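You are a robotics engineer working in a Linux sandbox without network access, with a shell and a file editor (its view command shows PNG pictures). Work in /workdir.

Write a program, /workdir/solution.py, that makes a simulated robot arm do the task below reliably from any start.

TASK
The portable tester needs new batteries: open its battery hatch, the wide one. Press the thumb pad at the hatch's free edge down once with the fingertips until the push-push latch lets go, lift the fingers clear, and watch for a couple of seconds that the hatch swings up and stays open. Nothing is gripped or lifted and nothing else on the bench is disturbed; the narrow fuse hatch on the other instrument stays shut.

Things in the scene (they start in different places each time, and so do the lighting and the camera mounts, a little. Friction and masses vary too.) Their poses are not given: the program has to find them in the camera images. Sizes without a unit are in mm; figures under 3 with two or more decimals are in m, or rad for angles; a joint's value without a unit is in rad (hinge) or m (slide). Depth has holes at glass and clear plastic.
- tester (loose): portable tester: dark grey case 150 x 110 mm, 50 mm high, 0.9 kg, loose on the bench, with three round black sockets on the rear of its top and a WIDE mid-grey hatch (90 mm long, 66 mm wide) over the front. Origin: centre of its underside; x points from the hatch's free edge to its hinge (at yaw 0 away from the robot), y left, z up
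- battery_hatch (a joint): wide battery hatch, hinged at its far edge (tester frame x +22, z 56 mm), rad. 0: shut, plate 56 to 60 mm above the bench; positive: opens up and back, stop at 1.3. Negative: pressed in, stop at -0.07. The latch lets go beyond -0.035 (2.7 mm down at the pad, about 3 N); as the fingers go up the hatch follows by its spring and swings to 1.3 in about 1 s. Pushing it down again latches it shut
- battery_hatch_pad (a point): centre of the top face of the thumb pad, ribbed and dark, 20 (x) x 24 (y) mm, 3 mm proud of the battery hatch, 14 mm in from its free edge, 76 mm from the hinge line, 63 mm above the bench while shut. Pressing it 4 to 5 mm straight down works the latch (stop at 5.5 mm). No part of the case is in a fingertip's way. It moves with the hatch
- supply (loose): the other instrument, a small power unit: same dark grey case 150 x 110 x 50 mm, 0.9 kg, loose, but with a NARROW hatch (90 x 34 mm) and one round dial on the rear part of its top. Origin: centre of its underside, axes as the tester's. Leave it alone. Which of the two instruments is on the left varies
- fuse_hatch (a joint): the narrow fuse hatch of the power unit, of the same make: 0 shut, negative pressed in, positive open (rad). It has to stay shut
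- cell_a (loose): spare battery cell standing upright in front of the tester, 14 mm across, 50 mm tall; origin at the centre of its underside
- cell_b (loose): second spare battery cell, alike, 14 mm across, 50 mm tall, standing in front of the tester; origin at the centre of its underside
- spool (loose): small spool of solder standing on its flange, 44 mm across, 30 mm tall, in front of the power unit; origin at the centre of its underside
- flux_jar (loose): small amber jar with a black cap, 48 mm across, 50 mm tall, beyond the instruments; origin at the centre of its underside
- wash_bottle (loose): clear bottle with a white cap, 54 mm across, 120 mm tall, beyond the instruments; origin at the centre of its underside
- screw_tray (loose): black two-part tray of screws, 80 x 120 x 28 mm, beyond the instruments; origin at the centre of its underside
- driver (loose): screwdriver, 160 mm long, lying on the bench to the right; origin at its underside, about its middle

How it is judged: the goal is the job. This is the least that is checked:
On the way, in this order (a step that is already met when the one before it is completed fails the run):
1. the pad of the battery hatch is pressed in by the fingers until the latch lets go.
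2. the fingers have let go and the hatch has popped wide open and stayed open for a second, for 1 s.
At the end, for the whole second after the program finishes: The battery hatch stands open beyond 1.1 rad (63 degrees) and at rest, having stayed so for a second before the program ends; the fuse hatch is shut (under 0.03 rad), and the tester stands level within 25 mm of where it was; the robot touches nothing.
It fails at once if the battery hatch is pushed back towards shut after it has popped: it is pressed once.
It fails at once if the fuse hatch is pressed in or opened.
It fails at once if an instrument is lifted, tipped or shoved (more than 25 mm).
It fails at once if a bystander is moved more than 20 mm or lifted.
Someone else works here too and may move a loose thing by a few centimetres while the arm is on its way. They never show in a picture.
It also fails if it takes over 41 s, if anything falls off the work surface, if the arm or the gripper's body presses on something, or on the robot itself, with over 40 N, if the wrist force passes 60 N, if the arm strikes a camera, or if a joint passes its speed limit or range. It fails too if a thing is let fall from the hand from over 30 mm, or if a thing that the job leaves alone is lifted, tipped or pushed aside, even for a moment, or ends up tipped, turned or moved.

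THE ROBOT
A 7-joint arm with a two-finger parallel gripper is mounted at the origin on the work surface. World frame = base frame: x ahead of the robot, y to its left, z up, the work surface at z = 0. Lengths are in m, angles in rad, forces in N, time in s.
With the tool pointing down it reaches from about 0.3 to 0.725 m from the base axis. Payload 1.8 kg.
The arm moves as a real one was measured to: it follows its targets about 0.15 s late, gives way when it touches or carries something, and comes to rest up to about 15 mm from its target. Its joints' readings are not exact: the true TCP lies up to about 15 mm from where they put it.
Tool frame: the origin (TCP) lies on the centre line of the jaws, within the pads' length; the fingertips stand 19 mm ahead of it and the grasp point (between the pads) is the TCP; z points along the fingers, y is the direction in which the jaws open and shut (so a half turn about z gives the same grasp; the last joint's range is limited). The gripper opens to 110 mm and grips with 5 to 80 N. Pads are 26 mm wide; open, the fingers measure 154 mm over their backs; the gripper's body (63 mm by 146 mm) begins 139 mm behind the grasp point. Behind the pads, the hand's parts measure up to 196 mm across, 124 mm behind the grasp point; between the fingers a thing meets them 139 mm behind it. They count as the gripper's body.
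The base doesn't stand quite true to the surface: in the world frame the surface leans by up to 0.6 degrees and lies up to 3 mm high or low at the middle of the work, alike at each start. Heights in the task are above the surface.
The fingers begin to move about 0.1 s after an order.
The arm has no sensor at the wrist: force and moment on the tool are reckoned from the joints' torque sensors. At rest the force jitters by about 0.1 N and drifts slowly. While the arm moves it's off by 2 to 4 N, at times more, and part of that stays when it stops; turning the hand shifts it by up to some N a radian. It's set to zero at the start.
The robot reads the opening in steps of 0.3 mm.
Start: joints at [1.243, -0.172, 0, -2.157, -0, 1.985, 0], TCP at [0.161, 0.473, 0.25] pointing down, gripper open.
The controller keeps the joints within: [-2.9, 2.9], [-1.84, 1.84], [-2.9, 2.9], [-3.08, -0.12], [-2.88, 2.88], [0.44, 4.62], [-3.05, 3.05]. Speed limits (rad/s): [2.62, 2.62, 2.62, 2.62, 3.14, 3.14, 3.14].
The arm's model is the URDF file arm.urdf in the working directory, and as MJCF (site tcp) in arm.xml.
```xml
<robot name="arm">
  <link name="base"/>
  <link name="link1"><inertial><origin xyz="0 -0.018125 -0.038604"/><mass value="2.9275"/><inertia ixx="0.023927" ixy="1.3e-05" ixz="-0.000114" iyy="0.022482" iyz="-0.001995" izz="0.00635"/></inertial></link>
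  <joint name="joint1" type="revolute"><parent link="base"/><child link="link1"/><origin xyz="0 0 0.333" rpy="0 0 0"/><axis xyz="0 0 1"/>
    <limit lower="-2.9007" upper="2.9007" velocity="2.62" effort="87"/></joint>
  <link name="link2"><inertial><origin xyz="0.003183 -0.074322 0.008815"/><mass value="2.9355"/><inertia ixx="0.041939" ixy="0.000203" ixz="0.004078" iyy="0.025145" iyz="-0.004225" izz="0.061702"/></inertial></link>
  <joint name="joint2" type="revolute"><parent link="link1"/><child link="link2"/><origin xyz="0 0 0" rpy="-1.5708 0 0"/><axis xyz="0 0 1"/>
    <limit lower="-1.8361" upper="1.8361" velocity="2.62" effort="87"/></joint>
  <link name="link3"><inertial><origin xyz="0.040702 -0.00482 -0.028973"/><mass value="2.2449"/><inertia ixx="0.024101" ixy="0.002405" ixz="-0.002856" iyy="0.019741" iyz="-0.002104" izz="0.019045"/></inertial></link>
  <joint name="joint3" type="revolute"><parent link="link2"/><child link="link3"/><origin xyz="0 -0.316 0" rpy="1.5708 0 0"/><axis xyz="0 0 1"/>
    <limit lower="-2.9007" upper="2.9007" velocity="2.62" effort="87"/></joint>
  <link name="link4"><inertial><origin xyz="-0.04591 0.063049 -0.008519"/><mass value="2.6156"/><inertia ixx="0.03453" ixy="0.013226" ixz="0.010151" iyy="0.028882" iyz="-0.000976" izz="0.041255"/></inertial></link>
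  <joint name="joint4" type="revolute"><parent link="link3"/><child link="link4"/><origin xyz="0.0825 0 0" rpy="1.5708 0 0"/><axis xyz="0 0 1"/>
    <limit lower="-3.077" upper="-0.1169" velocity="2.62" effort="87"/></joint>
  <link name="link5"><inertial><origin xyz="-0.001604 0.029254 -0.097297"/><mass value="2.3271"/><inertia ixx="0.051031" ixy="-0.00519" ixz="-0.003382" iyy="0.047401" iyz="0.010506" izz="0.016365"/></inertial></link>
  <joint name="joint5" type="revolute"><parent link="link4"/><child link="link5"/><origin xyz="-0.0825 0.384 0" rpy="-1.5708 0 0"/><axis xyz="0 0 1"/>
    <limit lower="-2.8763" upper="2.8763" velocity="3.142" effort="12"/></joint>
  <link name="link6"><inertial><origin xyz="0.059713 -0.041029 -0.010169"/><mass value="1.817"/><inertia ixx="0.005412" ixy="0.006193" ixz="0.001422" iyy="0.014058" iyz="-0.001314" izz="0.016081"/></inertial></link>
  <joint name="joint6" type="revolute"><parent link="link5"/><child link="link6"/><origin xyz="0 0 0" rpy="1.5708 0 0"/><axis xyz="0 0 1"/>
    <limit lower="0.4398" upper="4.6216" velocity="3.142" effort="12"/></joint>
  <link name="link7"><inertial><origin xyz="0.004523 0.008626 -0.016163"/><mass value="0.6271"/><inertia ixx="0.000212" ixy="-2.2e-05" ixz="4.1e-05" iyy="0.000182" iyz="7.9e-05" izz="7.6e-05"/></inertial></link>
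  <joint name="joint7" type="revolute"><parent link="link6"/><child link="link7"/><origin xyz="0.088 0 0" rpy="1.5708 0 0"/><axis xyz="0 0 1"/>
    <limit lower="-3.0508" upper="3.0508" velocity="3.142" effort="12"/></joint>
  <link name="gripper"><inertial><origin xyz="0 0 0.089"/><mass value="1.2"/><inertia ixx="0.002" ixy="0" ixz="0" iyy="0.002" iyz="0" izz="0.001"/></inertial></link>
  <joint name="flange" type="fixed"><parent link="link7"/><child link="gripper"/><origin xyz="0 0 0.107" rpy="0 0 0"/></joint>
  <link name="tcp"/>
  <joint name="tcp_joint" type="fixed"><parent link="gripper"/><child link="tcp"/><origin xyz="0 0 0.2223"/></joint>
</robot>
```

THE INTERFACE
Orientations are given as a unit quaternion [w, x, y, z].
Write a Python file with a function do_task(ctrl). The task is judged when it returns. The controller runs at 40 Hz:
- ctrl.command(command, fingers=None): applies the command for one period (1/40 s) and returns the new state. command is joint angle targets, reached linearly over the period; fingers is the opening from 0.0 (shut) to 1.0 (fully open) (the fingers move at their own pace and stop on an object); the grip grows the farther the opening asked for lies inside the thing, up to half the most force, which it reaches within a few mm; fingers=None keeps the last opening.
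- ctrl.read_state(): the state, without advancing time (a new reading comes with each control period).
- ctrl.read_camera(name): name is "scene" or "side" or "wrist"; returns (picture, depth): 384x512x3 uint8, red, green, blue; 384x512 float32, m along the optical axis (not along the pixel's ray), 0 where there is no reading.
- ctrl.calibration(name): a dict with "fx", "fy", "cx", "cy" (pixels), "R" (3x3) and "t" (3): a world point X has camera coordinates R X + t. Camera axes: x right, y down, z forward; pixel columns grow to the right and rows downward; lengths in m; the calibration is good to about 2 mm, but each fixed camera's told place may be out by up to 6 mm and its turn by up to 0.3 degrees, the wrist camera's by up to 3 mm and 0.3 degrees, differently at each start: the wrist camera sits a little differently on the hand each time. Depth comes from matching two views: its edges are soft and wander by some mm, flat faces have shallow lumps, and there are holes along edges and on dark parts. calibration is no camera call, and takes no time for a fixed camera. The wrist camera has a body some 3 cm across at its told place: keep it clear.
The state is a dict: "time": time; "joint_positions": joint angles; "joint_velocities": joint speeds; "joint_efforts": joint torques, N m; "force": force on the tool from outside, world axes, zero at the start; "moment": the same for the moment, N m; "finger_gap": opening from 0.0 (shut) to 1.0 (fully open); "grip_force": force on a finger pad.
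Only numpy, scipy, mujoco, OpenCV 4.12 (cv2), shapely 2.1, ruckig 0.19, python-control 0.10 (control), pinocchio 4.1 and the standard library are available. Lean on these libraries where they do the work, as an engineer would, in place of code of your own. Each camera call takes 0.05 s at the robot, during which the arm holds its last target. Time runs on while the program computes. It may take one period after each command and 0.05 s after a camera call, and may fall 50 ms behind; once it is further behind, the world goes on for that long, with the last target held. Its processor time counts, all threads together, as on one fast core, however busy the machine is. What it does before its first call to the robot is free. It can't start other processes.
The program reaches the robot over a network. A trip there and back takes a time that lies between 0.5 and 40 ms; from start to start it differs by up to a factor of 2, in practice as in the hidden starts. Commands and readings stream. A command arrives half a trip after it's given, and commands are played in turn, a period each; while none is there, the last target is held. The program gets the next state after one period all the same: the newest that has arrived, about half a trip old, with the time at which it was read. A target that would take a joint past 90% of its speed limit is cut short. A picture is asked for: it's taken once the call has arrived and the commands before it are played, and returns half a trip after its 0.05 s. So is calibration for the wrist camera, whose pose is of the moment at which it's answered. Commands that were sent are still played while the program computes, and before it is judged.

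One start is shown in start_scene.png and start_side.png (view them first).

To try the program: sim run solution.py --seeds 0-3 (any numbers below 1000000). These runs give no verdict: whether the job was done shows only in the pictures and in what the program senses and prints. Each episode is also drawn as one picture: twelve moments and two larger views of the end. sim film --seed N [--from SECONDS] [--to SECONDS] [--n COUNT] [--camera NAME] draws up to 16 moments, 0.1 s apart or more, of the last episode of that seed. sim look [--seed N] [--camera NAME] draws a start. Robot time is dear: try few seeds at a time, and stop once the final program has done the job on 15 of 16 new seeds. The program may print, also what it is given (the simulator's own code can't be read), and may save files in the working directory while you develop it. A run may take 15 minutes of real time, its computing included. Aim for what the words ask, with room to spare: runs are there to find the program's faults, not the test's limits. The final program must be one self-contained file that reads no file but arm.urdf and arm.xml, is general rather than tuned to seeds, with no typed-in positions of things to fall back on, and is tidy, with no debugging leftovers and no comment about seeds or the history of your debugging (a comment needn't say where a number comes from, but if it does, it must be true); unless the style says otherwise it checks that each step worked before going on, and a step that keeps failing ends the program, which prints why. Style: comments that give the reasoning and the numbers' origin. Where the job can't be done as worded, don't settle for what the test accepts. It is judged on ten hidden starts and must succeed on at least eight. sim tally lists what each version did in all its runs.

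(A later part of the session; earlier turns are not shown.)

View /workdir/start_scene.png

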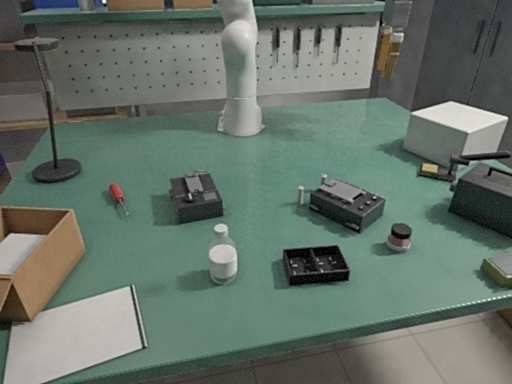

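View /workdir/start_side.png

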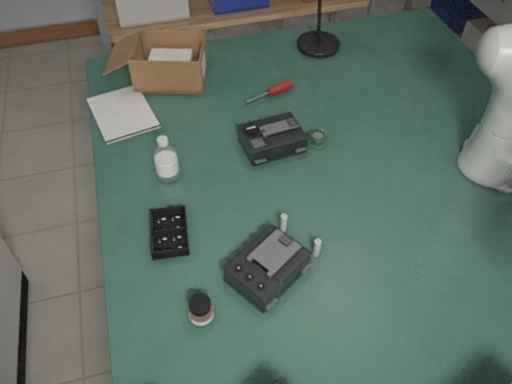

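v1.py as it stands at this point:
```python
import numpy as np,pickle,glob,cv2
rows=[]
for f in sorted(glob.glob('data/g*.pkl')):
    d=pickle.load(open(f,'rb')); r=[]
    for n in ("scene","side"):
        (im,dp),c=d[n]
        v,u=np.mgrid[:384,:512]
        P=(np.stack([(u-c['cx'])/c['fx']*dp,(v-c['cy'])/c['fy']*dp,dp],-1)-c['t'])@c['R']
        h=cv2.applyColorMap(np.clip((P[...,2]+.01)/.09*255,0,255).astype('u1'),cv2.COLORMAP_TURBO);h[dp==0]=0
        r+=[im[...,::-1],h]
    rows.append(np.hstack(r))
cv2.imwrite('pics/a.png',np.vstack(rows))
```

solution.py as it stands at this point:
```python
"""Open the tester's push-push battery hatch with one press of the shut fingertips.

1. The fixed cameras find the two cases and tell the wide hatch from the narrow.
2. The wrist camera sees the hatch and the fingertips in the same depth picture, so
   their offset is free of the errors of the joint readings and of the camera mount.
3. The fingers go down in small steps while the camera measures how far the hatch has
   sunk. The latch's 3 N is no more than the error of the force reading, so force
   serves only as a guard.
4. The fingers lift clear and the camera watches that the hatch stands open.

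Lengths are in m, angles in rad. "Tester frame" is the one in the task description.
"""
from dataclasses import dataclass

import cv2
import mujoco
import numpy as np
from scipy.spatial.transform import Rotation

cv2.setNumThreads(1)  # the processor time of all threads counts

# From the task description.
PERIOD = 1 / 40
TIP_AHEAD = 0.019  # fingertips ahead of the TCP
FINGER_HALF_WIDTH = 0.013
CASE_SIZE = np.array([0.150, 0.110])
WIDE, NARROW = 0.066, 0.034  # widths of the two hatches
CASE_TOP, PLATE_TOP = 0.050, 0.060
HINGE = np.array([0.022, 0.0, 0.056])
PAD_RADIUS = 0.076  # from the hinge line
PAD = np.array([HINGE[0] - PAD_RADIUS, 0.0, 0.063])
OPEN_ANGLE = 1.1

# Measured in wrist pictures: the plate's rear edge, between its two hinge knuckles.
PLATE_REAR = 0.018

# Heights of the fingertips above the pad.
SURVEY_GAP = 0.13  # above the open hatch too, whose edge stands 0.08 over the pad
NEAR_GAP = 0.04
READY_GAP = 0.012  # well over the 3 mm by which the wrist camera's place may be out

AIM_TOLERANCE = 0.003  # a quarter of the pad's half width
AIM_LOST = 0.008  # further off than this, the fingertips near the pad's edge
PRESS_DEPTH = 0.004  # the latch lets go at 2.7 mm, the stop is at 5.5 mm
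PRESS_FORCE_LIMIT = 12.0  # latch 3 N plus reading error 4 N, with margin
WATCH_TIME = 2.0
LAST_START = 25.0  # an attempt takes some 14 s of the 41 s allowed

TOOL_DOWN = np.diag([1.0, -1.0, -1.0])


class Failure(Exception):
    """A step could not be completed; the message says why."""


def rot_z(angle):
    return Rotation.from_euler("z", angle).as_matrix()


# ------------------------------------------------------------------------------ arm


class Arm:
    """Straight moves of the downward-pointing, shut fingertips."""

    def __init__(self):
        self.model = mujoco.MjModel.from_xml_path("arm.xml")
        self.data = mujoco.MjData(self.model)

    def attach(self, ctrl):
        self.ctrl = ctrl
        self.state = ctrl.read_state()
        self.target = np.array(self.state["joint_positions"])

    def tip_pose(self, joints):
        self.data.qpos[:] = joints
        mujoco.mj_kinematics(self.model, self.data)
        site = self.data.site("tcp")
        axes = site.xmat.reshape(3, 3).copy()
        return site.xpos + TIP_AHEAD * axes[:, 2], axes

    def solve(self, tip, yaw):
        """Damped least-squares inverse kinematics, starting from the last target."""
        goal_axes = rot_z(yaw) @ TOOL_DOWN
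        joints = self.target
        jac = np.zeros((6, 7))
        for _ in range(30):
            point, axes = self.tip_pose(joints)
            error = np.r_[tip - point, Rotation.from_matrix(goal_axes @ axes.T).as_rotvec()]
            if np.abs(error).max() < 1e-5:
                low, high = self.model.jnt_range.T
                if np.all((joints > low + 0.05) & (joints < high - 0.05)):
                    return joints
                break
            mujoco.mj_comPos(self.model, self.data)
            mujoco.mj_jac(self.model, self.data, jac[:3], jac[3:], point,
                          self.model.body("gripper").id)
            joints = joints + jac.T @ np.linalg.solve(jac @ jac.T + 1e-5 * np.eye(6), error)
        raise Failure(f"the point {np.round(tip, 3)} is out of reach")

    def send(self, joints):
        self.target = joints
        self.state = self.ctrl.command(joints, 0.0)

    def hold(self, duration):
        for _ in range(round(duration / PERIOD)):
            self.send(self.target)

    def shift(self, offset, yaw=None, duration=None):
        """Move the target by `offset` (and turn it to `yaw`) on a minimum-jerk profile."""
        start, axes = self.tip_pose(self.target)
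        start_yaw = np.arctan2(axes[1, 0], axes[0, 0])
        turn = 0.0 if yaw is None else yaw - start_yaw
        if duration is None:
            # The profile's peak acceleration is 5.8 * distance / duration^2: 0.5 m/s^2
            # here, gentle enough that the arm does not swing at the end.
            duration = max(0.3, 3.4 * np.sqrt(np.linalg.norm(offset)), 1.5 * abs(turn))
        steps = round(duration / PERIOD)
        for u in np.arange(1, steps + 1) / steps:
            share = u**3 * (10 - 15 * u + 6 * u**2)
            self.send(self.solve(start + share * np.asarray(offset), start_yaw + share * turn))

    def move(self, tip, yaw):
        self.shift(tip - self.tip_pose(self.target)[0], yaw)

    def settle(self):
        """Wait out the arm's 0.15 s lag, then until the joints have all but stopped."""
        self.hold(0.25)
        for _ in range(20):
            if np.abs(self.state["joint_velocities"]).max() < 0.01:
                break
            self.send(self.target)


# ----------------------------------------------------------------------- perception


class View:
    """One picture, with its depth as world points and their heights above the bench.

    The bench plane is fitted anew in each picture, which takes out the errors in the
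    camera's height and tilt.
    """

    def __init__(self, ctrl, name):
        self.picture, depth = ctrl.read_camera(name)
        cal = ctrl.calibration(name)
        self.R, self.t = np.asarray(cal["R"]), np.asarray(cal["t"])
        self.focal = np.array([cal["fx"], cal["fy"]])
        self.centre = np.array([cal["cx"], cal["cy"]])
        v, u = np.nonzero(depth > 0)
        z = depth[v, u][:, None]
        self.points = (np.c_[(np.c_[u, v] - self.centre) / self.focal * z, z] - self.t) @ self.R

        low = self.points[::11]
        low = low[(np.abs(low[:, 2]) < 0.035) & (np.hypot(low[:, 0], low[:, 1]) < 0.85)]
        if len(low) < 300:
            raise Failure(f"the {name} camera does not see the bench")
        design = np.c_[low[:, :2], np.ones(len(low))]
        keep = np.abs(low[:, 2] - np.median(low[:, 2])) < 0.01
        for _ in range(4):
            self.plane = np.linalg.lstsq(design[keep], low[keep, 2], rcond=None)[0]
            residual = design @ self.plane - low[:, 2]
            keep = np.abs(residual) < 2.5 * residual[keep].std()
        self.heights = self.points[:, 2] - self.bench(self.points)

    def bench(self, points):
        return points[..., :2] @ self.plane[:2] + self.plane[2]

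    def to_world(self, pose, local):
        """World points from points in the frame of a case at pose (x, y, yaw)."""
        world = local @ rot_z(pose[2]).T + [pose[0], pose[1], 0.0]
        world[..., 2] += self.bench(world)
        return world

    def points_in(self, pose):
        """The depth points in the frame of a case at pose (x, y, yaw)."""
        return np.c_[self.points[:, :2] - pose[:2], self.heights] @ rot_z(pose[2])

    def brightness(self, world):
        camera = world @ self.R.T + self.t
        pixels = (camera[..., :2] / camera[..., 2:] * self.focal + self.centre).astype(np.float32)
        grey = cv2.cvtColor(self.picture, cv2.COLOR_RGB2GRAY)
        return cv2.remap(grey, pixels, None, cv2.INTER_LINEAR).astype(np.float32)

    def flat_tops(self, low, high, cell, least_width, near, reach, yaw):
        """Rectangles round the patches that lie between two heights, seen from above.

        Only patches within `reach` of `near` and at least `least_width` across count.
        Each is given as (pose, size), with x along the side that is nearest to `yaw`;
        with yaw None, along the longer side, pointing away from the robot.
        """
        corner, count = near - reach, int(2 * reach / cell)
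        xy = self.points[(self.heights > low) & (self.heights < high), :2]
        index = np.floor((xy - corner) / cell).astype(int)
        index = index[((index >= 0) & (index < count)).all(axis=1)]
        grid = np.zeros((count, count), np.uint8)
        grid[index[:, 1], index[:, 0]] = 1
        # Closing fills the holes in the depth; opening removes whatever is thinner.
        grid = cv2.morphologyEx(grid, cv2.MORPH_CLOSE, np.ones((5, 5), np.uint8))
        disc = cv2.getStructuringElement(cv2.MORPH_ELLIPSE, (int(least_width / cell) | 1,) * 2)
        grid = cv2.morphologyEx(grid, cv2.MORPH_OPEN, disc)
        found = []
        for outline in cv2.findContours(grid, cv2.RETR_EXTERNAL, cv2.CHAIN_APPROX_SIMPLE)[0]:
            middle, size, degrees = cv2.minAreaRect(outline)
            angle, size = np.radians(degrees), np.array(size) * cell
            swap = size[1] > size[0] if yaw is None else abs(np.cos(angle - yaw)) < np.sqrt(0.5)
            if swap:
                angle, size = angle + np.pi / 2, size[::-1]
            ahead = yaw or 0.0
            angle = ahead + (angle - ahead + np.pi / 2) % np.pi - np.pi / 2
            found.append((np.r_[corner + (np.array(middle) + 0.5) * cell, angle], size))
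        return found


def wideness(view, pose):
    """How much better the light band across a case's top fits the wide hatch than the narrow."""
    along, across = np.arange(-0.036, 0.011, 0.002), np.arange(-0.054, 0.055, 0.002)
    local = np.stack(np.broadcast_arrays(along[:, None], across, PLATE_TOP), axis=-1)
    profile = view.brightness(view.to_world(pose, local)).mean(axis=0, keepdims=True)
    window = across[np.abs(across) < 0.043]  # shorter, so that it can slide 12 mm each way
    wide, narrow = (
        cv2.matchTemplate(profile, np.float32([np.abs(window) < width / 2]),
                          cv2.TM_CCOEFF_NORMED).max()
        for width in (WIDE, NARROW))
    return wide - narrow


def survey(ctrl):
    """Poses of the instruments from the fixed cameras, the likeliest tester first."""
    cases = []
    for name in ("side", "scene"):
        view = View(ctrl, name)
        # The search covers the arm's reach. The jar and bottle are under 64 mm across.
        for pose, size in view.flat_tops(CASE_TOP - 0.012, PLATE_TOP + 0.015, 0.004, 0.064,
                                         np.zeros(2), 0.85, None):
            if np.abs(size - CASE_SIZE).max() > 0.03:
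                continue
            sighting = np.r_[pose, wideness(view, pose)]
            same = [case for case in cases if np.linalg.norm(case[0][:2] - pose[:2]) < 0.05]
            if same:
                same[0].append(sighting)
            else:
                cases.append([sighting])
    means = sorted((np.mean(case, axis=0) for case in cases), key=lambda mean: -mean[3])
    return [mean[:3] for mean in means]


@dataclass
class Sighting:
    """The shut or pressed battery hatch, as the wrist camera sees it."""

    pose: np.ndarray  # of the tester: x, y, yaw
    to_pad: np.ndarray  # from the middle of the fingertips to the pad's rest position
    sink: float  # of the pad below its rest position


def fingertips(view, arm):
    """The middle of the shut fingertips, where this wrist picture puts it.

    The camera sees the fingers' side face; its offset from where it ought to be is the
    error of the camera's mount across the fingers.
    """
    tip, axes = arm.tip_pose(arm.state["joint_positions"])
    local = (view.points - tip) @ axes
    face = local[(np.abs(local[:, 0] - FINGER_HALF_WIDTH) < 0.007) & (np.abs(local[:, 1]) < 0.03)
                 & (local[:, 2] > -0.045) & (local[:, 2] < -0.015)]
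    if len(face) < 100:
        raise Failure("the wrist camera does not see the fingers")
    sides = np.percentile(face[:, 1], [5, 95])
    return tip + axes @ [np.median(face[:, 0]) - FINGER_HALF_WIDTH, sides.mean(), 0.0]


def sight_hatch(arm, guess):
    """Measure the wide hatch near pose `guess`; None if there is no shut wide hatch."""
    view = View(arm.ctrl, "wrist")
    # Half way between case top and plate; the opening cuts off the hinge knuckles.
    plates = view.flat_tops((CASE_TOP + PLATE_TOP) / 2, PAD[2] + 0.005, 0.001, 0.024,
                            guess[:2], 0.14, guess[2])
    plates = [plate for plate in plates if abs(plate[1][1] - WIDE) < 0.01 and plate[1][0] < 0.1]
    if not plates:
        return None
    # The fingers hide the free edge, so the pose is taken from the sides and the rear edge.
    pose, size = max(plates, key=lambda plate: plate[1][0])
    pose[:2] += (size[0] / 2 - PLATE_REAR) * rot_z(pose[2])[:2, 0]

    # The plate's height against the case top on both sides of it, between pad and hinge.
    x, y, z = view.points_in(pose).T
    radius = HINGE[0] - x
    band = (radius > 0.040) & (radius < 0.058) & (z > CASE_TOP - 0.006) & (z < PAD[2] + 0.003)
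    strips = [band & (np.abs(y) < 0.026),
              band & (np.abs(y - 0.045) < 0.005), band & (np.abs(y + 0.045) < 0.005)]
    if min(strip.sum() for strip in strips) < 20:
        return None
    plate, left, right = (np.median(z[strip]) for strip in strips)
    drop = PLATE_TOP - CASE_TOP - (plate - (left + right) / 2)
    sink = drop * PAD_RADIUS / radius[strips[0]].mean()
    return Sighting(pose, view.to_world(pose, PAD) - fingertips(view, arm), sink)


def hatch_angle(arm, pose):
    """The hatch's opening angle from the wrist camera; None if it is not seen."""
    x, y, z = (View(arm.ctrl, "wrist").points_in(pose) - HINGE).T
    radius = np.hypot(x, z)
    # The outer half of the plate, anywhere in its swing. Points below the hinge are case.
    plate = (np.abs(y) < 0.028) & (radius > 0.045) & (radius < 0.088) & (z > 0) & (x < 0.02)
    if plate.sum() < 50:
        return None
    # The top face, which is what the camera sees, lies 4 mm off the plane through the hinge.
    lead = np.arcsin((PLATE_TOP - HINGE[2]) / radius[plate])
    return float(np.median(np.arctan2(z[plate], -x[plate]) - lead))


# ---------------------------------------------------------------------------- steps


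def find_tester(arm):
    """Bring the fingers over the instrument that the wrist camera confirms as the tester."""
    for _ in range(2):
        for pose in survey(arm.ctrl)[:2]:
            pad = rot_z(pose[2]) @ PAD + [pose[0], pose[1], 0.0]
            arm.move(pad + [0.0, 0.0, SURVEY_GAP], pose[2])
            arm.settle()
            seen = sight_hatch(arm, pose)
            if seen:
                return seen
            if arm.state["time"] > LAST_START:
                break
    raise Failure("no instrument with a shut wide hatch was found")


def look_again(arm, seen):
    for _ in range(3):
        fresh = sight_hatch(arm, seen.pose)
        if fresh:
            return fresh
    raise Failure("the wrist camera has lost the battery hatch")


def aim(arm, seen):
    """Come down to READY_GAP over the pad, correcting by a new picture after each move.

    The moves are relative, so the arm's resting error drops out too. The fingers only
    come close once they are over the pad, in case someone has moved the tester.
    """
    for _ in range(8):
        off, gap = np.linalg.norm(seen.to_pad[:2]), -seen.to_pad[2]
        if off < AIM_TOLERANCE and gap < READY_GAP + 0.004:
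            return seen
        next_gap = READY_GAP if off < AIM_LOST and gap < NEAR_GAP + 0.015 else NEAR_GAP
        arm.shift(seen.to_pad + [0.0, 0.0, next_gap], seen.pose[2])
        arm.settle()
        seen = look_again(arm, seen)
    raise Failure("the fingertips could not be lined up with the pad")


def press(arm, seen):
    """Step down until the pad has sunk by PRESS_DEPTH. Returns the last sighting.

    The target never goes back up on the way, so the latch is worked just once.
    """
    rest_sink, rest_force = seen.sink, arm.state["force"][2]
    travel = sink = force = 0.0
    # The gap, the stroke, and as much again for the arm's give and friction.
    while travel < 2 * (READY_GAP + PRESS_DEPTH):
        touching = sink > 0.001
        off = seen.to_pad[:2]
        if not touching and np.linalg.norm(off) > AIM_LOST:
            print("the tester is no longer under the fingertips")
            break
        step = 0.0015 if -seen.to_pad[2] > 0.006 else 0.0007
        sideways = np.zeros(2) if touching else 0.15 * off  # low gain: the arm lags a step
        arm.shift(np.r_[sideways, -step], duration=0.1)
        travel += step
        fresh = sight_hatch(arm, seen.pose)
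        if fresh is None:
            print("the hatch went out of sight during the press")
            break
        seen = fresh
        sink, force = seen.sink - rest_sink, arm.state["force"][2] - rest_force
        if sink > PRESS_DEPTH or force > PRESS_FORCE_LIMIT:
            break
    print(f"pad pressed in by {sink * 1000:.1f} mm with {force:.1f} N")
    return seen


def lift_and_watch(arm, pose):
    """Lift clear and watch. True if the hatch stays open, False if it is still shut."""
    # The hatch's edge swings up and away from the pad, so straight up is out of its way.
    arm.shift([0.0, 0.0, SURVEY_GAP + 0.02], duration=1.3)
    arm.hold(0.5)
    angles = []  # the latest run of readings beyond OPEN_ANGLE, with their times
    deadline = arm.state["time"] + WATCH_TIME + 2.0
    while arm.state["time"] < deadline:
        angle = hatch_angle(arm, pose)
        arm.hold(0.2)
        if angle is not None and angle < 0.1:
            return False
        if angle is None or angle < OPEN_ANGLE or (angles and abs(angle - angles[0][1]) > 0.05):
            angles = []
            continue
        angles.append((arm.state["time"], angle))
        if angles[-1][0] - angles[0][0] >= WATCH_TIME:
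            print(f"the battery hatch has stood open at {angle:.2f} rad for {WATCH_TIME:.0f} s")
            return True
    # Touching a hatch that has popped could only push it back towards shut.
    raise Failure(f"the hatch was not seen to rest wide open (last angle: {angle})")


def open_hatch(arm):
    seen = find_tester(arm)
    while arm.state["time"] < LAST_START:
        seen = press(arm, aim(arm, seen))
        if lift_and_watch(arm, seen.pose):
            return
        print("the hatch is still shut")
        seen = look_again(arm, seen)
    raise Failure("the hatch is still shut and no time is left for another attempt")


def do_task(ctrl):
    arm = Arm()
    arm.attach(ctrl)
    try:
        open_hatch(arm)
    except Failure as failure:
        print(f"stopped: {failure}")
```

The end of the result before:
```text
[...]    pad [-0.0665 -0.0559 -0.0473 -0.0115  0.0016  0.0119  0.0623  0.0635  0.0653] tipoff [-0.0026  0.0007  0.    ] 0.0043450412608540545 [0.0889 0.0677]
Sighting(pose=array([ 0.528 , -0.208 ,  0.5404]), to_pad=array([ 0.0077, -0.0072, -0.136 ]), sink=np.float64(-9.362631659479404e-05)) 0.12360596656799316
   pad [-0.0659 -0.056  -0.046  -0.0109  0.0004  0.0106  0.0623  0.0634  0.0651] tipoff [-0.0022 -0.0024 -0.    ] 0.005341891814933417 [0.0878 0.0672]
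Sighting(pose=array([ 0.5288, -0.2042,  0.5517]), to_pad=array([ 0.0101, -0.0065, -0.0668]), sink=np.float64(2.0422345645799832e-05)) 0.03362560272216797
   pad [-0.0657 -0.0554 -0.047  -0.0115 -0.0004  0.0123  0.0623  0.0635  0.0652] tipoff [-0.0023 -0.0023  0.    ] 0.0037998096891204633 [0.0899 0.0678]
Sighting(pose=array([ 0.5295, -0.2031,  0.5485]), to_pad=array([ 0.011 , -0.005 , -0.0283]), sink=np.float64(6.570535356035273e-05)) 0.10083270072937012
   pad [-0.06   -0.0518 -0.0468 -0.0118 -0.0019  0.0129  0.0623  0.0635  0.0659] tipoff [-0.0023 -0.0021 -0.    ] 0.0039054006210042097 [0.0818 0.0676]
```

```bash
cd /workdir; python - <<'E'
s=open('solution.py').read()
s=s.replace("PLATE_REAR = 0.018","PLATE_REAR = 0.020")
s=s.replace("""        # The search covers the arm's reach. The jar and bottle are under 64 mm across.
""","""        # The jar and the bottle are under 64 mm across.
""")
s=s.replace("""            if np.abs(size - CASE_SIZE).max() > 0.03:
                continue
""","""            in_reach = np.linalg.norm(pose[:2]) < REACH - PAD[0]
            if not in_reach or np.abs(size - CASE_SIZE).max() > 0.035:
                continue
""")
s=s.replace("""    means = sorted((np.mean(case, axis=0) for case in cases), key=lambda mean: -mean[3])
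    return [mean[:3] for mean in means]
""","""    cases.sort(key=lambda case: -np.sum(case, axis=0)[3])
    return [np.mean(case, axis=0)[:3] for case in cases]
""")
s=s.replace("TIP_AHEAD = 0.019","REACH = 0.725\nTIP_AHEAD = 0.019")
open('solution.py','w').write(s)
E
cat > tail.py <<'E'

import pickle, time
np.set_printoptions(precision=4,suppress=True,linewidth=150)
_sh,_ha,_do=sight_hatch,hatch_angle,do_task
def sight_hatch(arm,g):
    s=_sh(arm,g)
    if s: print(f"{arm.state['time']:.2f}",'pose',s.pose,'to_pad',(s.to_pad*1000).round(1),f'sink {s.sink*1000:.2f}','F',arm.state['force'].round(1))
    else: print('none')
    return s
def hatch_angle(arm,p):
    a=_ha(arm,p); print(f"{arm.state['time']:.2f}",'angle',a); return a
class Proxy:
    def __init__(s,c): s.c=c; s.shots=[]; s.log=[]
    def read_state(s): return s.c.read_state()
    def command(s,q,f=None):
        st=s.c.command(q,f); s.log.append((q,st)); return st
    def read_camera(s,n):
        r=s.c.read_camera(n); s.shots.append([n,*r,None,s.log[-1][1] if s.log else None]); return r
    def calibration(s,n):
        r=s.c.calibration(n); s.shots[-1][3]=r; return r
def do_task(ctrl):
    p=Proxy(ctrl); _do(p)
    pickle.dump((p.shots,p.log),open(f'data/r{int(time.time()*1000)}.pkl','wb'))
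E
cat solution.py tail.py > dev.py; sim run dev.py --seeds 0-1
```

```text
seed 0: ran (17.22 s, 0.12 s of it while the program computed)
  peaks (forces smoothed over 0.04 s; joint_speed as a share of its limit): {'wrist_N': 3.67, 'joint_speed': 0.19}
  printed:
    3.12 pose [ 0.5892  0.1552 -0.58  ] to_pad [  17.9   -3.1 -123.4] sink 0.38 F [ 4.5 -5.3 -1.6]
    4.56 pose [ 0.5881  0.1569 -0.5612] to_pad [ -0.3   2.1 -39.3] sink 0.14 F [ 2.  -6.3 -0.7]
    5.60 pose [ 0.5883  0.1578 -0.5517] to_pad [ -0.2   1.8 -12.2] sink 0.03 F [ 2.1 -5.9 -0.9]
    5.82 pose [ 0.5877  0.1576 -0.5633] to_pad [ -0.5   2.  -12.2] sink 0.00 F [ 2.  -6.2 -1.2]
    6.03 pose [ 0.5876  0.1576 -0.5586] to_pad [ -0.8   1.4 -12.2] sink -0.01 F [ 2.5 -6.1 -1.2]
    6.25 pose [ 0.5869  0.1574 -0.573 ] to_pad [ -0.8   1.4 -12.3] sink -0.12 F [ 2.9 -6.3 -1.6]
    6.47 pose [ 0.5873  0.1577 -0.5646] to_pad [ -0.3   1.1 -12.3] sink -0.03 F [ 2.8 -5.9 -0.8]
    6.68 pose [ 0.5878  0.1578 -0.5586] to_pad [ -0.1   0.7 -10.8] sink -0.09 F [ 2.4 -4.7 -0.8]
    6.90 pose [ 0.5877  0.1575 -0.5667] to_pad [ 0.2  0.7 -9. ] sink 0.09 F [ 1.7 -4.4 -0.4]
    7.11 pose [ 0.5876  0.1574 -0.5586] to_pad [-0.1  0.1 -7.7] sink -0.01 F [ 1.1 -4.6 -0.8]
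    7.33 pose [ 0.5877  0.1576 -0.5633] to_pad [ 0.3  0.7 -6.2] sink 0.02 F [ 2.6 -5.9 -1.6]
    7.54 pose [ 0.5875  0.1576 -0.5619] to_pad [-0.2  0.3 -4.6] sink -0.00 F [ 3.9 -5.4 -1.3]
    7.76 pose [ 0.5878  0.1577 -0.5633] to_pad [ 0.1  0.1 -3. ] sink -0.01 F [ 4.5 -4.5 -1.6]
    7.97 pose [ 0.5875  0.158  -0.5499] to_pad [-0.5 -0.1 -2. ] sink -0.04 F [ 4.2 -5.1 -1.2]
    8.19 pose [ 0.5873  0.1575 -0.5667] to_pad [-0.1  0.5 -1.6] sink -0.09 F [ 4.3 -5.1 -0.8]
    8.41 pose [ 0.5874  0.158  -0.5404] to_pad [-0.8 -0.7 -0.8] sink -0.06 F [ 2.7 -5.5  0.1]
    8.62 pose [ 0.5873  0.1575 -0.5713] to_pad [ 0.   0.2 -0.1] sink -0.11 F [ 2.8 -6.  -0.4]
    8.84 pose [ 0.5876  0.1581 -0.5485] to_pad [-0.5 -0.4  0.8] sink -0.09 F [ 2.8 -5.3  0. ]
    9.06 pose [ 0.5881  0.1574 -0.5533] to_pad [ 0.4 -0.5  0.9] sink 0.07 F [ 2.1 -6.   0.5]
    9.28 pose [ 0.5875  0.1578 -0.5612] to_pad [-0.2 -0.3  1.1] sink 0.11 F [ 1.9 -6.1  2. ]
    9.49 pose [ 0.5875  0.1579 -0.5586] to_pad [-0.2  0.1  1.1] sink 0.15 F [ 1.9 -6.4  1.9]
    9.71 pose [ 0.5876  0.1577 -0.5693] to_pad [0.3 0.4 1.2] sink 0.13 F [ 1.6 -7.1  2.7]
    9.93 pose [ 0.5872  0.1578 -0.5619] to_pad [-0.2 -0.   1.3] sink 0.38 F [ 1.9 -7.4  4. ]
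    10.14 pose [ 0.5873  0.1579 -0.5543] to_pad [-0.4 -0.4  1.8] sink 0.94 F [ 2.1 -6.3  4. ]
    10.36 pose [ 0.5875  0.1579 -0.5586] to_pad [0.2 0.2 2.5] sink 1.62 F [ 2.2 -7.3  4.2]
    10.57 pose [ 0.5874  0.1579 -0.5586] to_pad [-0.   0.1  3. ] sink 2.23 F [ 2.  -6.2  3.7]
    10.79 pose [ 0.5871  0.1579 -0.5517] to_pad [-0.5 -0.2  3.6] sink 2.69 F [ 1.9 -6.1  4.3]
    11.01 pose [ 0.5878  0.158  -0.5457] to_pad [ 0.1 -0.6  4.2] sink 3.32 F [ 2.2 -5.7  3.3]
    11.22 pose [ 0.5872  0.1581 -0.5586] to_pad [-0.2 -0.   4.8] sink 4.01 F [ 1.4 -6.3  2.5]
    11.44 pose [ 0.5872  0.158  -0.5586] to_pad [-0.1  0.2  5.4] sink 4.66 F [ 0.8 -6.1  2.2]
    pad pressed in by 4.6 mm with 3.1 N
    13.36 angle 1.3129001876865427
    13.68 angle 1.315267173543438
    13.99 angle 1.3160429404484442
    14.31 angle 1.3148922751968783
    14.62 angle 1.3151494757223865
    14.94 angle 1.314170759657745
    15.26 angle 1.3135826180583847
    15.57 angle 1.3147562314252295
    the battery hatch has stood open at 1.31 rad for 2 s
seed 1: ran (17.44 s, 0.18 s of it while the program computed)
  peaks (forces smoothed over 0.04 s; joint_speed as a share of its limit): {'wrist_N': 3.81, 'joint_speed': 0.29}
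  printed:
    3.49 pose [ 0.5269 -0.2079  0.5586] to_pad [   7.4  -10.5 -126.1] sink 0.08 F [-2.1  1.4  0.3]
    5.12 pose [ 0.5277 -0.2046  0.5462] to_pad [  1.7   4.3 -39.7] sink -0.10 F [-1.1  1.1  1.5]
    6.15 pose [ 0.5285 -0.2047  0.535 ] to_pad [  1.   -1.9 -13.1] sink 0.10 F [-1.8  0.9 -0.5]
    6.37 pose [ 0.5283 -0.2035  0.5404] to_pad [  0.8  -1.  -13.2] sink -0.08 F [-3.4  1.2 -0.6]
    6.58 pose [ 0.5283 -0.2036  0.5468] to_pad [  0.5  -1.4 -13.2] sink -0.07 F [-1.3  1.4 -0.8]
    6.79 pose [ 0.5282 -0.2039  0.5404] to_pad [ -0.1  -2.2 -12.7] sink -0.06 F [-1.3  0.9 -0.1]
    7.00 pose [ 0.5282 -0.2039  0.5533] to_pad [  0.1  -2.7 -11.9] sink -0.02 F [0.6 1.2 0.8]
    7.22 pose [ 0.5282 -0.2039  0.5317] to_pad [ -0.4  -1.1 -10.2] sink 0.01 F [-1.4 -0.1  0.3]
    7.42 pose [ 0.5279 -0.2042  0.5281] to_pad [-0.7 -0.8 -8.7] sink 0.07 F [-2.6 -0.5  0.8]
    7.64 pose [ 0.5285 -0.2031  0.5543] to_pad [ 0.6 -1.1 -7.1] sink 0.03 F [-1.3  0.1  0.5]
    7.85 pose [ 0.5281 -0.2036  0.5404] to_pad [-0.4 -0.5 -5.9] sink -0.02 F [-1.   0.5  1.2]
    8.07 pose [ 0.5281 -0.204   0.5281] to_pad [-0.8 -0.1 -4.2] sink 0.02 F [-0.8 -0.1  1.9]
    8.28 pose [ 0.5287 -0.2032  0.5485] to_pad [ 0.5 -0.  -3.1] sink -0.03 F [-1.2  0.4  1.5]
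    8.49 pose [ 0.5281 -0.2032  0.5633] to_pad [ 0.2 -0.7 -2.5] sink 0.05 F [-1.4  0.3  1.7]
    8.70 pose [ 0.5284 -0.2038  0.5281] to_pad [-0.5  0.2 -2. ] sink 0.04 F [-2.1  0.2  1.5]
    8.92 pose [ 0.5284 -0.2037  0.5317] to_pad [-0.4  0.2 -1.2] sink 0.09 F [-2.8  0.6  1.8]
    9.12 pose [ 0.5281 -0.2032  0.5485] to_pad [-0.2  0.  -0.6] sink 0.05 F [-2.2 -0.3  1.1]
    9.34 pose [ 0.528  -0.203   0.5533] to_pad [-0.2  0.1  0.1] sink 0.09 F [-2.1  0.9  1.3]
    9.55 pose [ 0.5286 -0.2033  0.5485] to_pad [0.1 0.1 0.8] sink 0.11 F [-1.7  0.7  1.9]
    9.77 pose [ 0.5289 -0.203   0.5485] to_pad [0.4 0.5 0.9] sink 0.16 F [-2.1  1.   3.2]
    9.97 pose [ 0.5285 -0.203   0.5517] to_pad [0.1 0.1 1. ] sink 0.19 F [-3.   0.6  3.3]
    10.19 pose [ 0.5283 -0.2035  0.5485] to_pad [-0.3  0.   1.1] sink 0.36 F [-2.1  0.3  4. ]
    10.41 pose [ 0.5286 -0.2032  0.5485] to_pad [-0.1  0.1  1.5] sink 0.75 F [-2.1 -0.3  4.2]
    10.62 pose [ 0.5283 -0.2037  0.5317] to_pad [-0.4  0.1  2.2] sink 1.39 F [-1.3  0.4  3.4]
    10.84 pose [ 0.5281 -0.2032  0.5499] to_pad [-0.4  0.1  2.8] sink 2.04 F [-0.8  0.4  3.9]
    11.06 pose [ 0.5283 -0.2033  0.5533] to_pad [-0.1 -0.2  3.4] sink 2.72 F [-0.5  1.1  3.5]
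    11.28 pose [ 0.5282 -0.2033  0.5517] to_pad [-0.2  0.1  4. ] sink 3.26 F [-1.4 -0.3  3.2]
    11.48 pose [ 0.5287 -0.2028  0.5619] to_pad [ 0.5 -0.1  4.6] sink 3.95 F [-0.8 -0.7  3.7]
    11.70 pose [ 0.5282 -0.2031  0.5449] to_pad [-0.2  0.3  5.2] sink 4.56 F [-1.5 -0.8  3.1]
    pad pressed in by 4.5 mm with 3.6 N
    13.61 angle 1.218950669299429
    13.93 angle 1.217891164062739
    14.23 angle 1.2221993035671366
    14.55 angle 1.2271361560081955
    14.86 angle 1.2202487328947866
    15.18 angle 1.2218848860157068
    15.48 angle 1.221109946464968
    15.80 angle 1.224361324192353
    the battery hatch has stood open at 1.22 rad for 2 s
seed 0 drawn, picture: /workdir/pics/film_8_0.png
seed 1 drawn, picture: /workdir/pics/film_8_1.png
2 run
```

View /workdir/pics/film_8_1.png

```bash
cd /workdir; sim film --seed 1 --from 11.6 --to 13.4 --n 16 --camera wrist; cat > v6.py <<'E'
import solution as S, numpy as np,glob,pickle,cv2
from v5c import C
rows=[]
for f,pose in zip(sorted(glob.glob('data/r*.pkl')),([.5872,.158,-.5586],[.5282,-.2031,.5449])):
    shots,log=pickle.load(open(f,'rb')); n,pic,dep,cal,st=shots[-1]
    v=S.View(C({n:((pic,dep),cal)}),n); L=v.points_in(np.array(pose)); L=L[abs(L[:,1])<.028]
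    im=np.zeros((384,768,3),'u1')
    for x,y,z in L: cv2.circle(im,(int(400+x*2400),int(383-z*2400)),0,(255,255,255))
    for a in(1.3,1.1):cv2.line(im,(int(400+.022*2400),int(383-.056*2400)),(int(400+(.022-.09*np.cos(a))*2400),int(383-(.056+.09*np.sin(a))*2400)),(0,0,255))
    rows.append(np.hstack([pic[...,::-1],im]))
cv2.imwrite('pics/a.png',np.vstack(rows))
E
sed -n '3,7p' v5.py > v5c.py; python v6.py
```

View /workdir/pics/a.png

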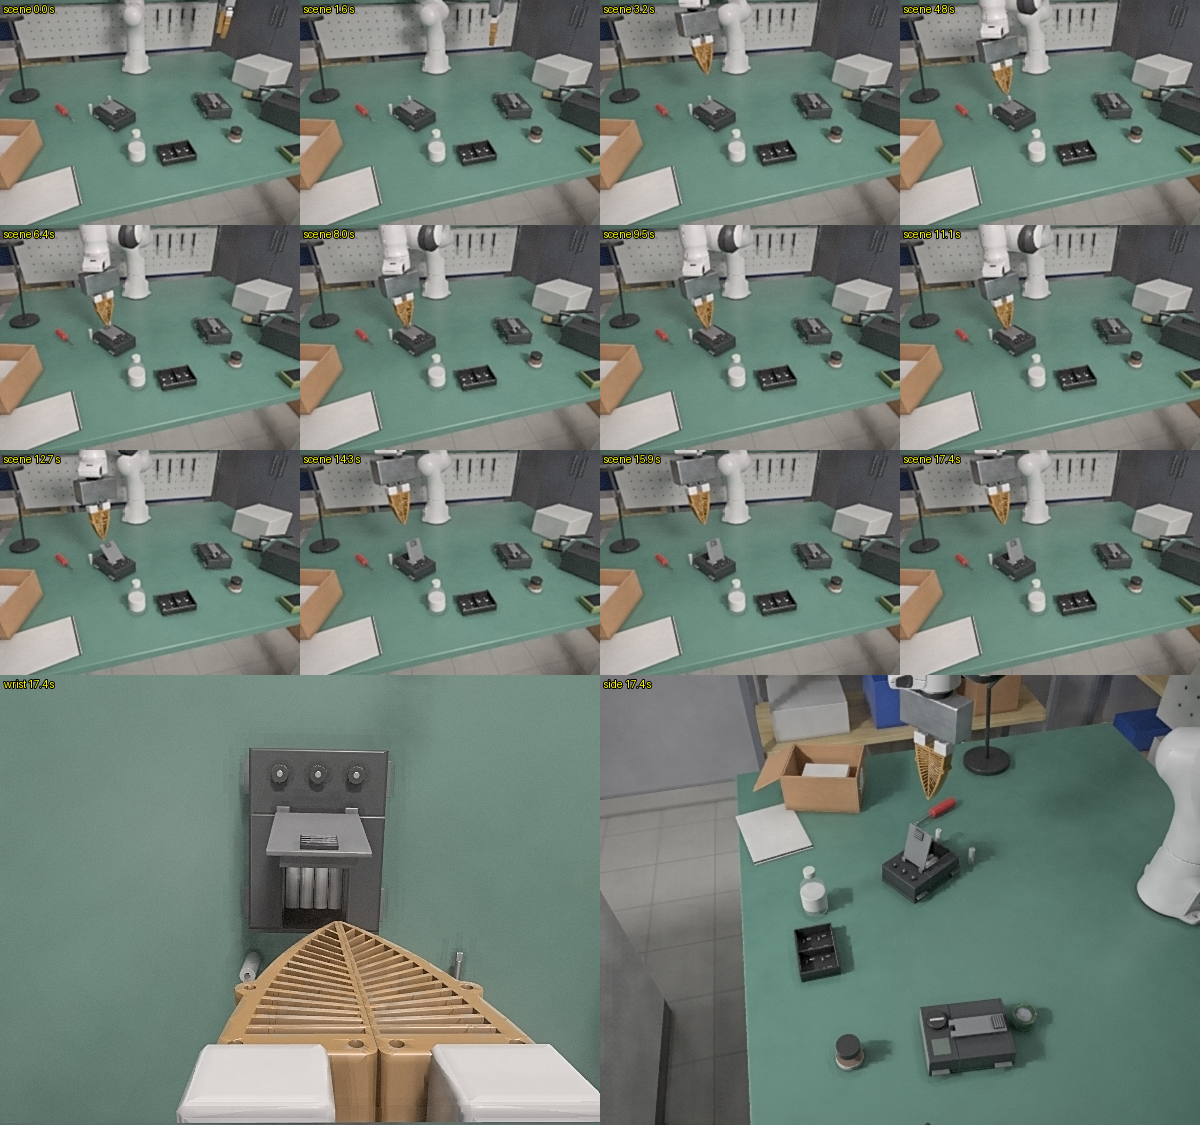

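```text
picture: /workdir/pics/part_0_1.png
```

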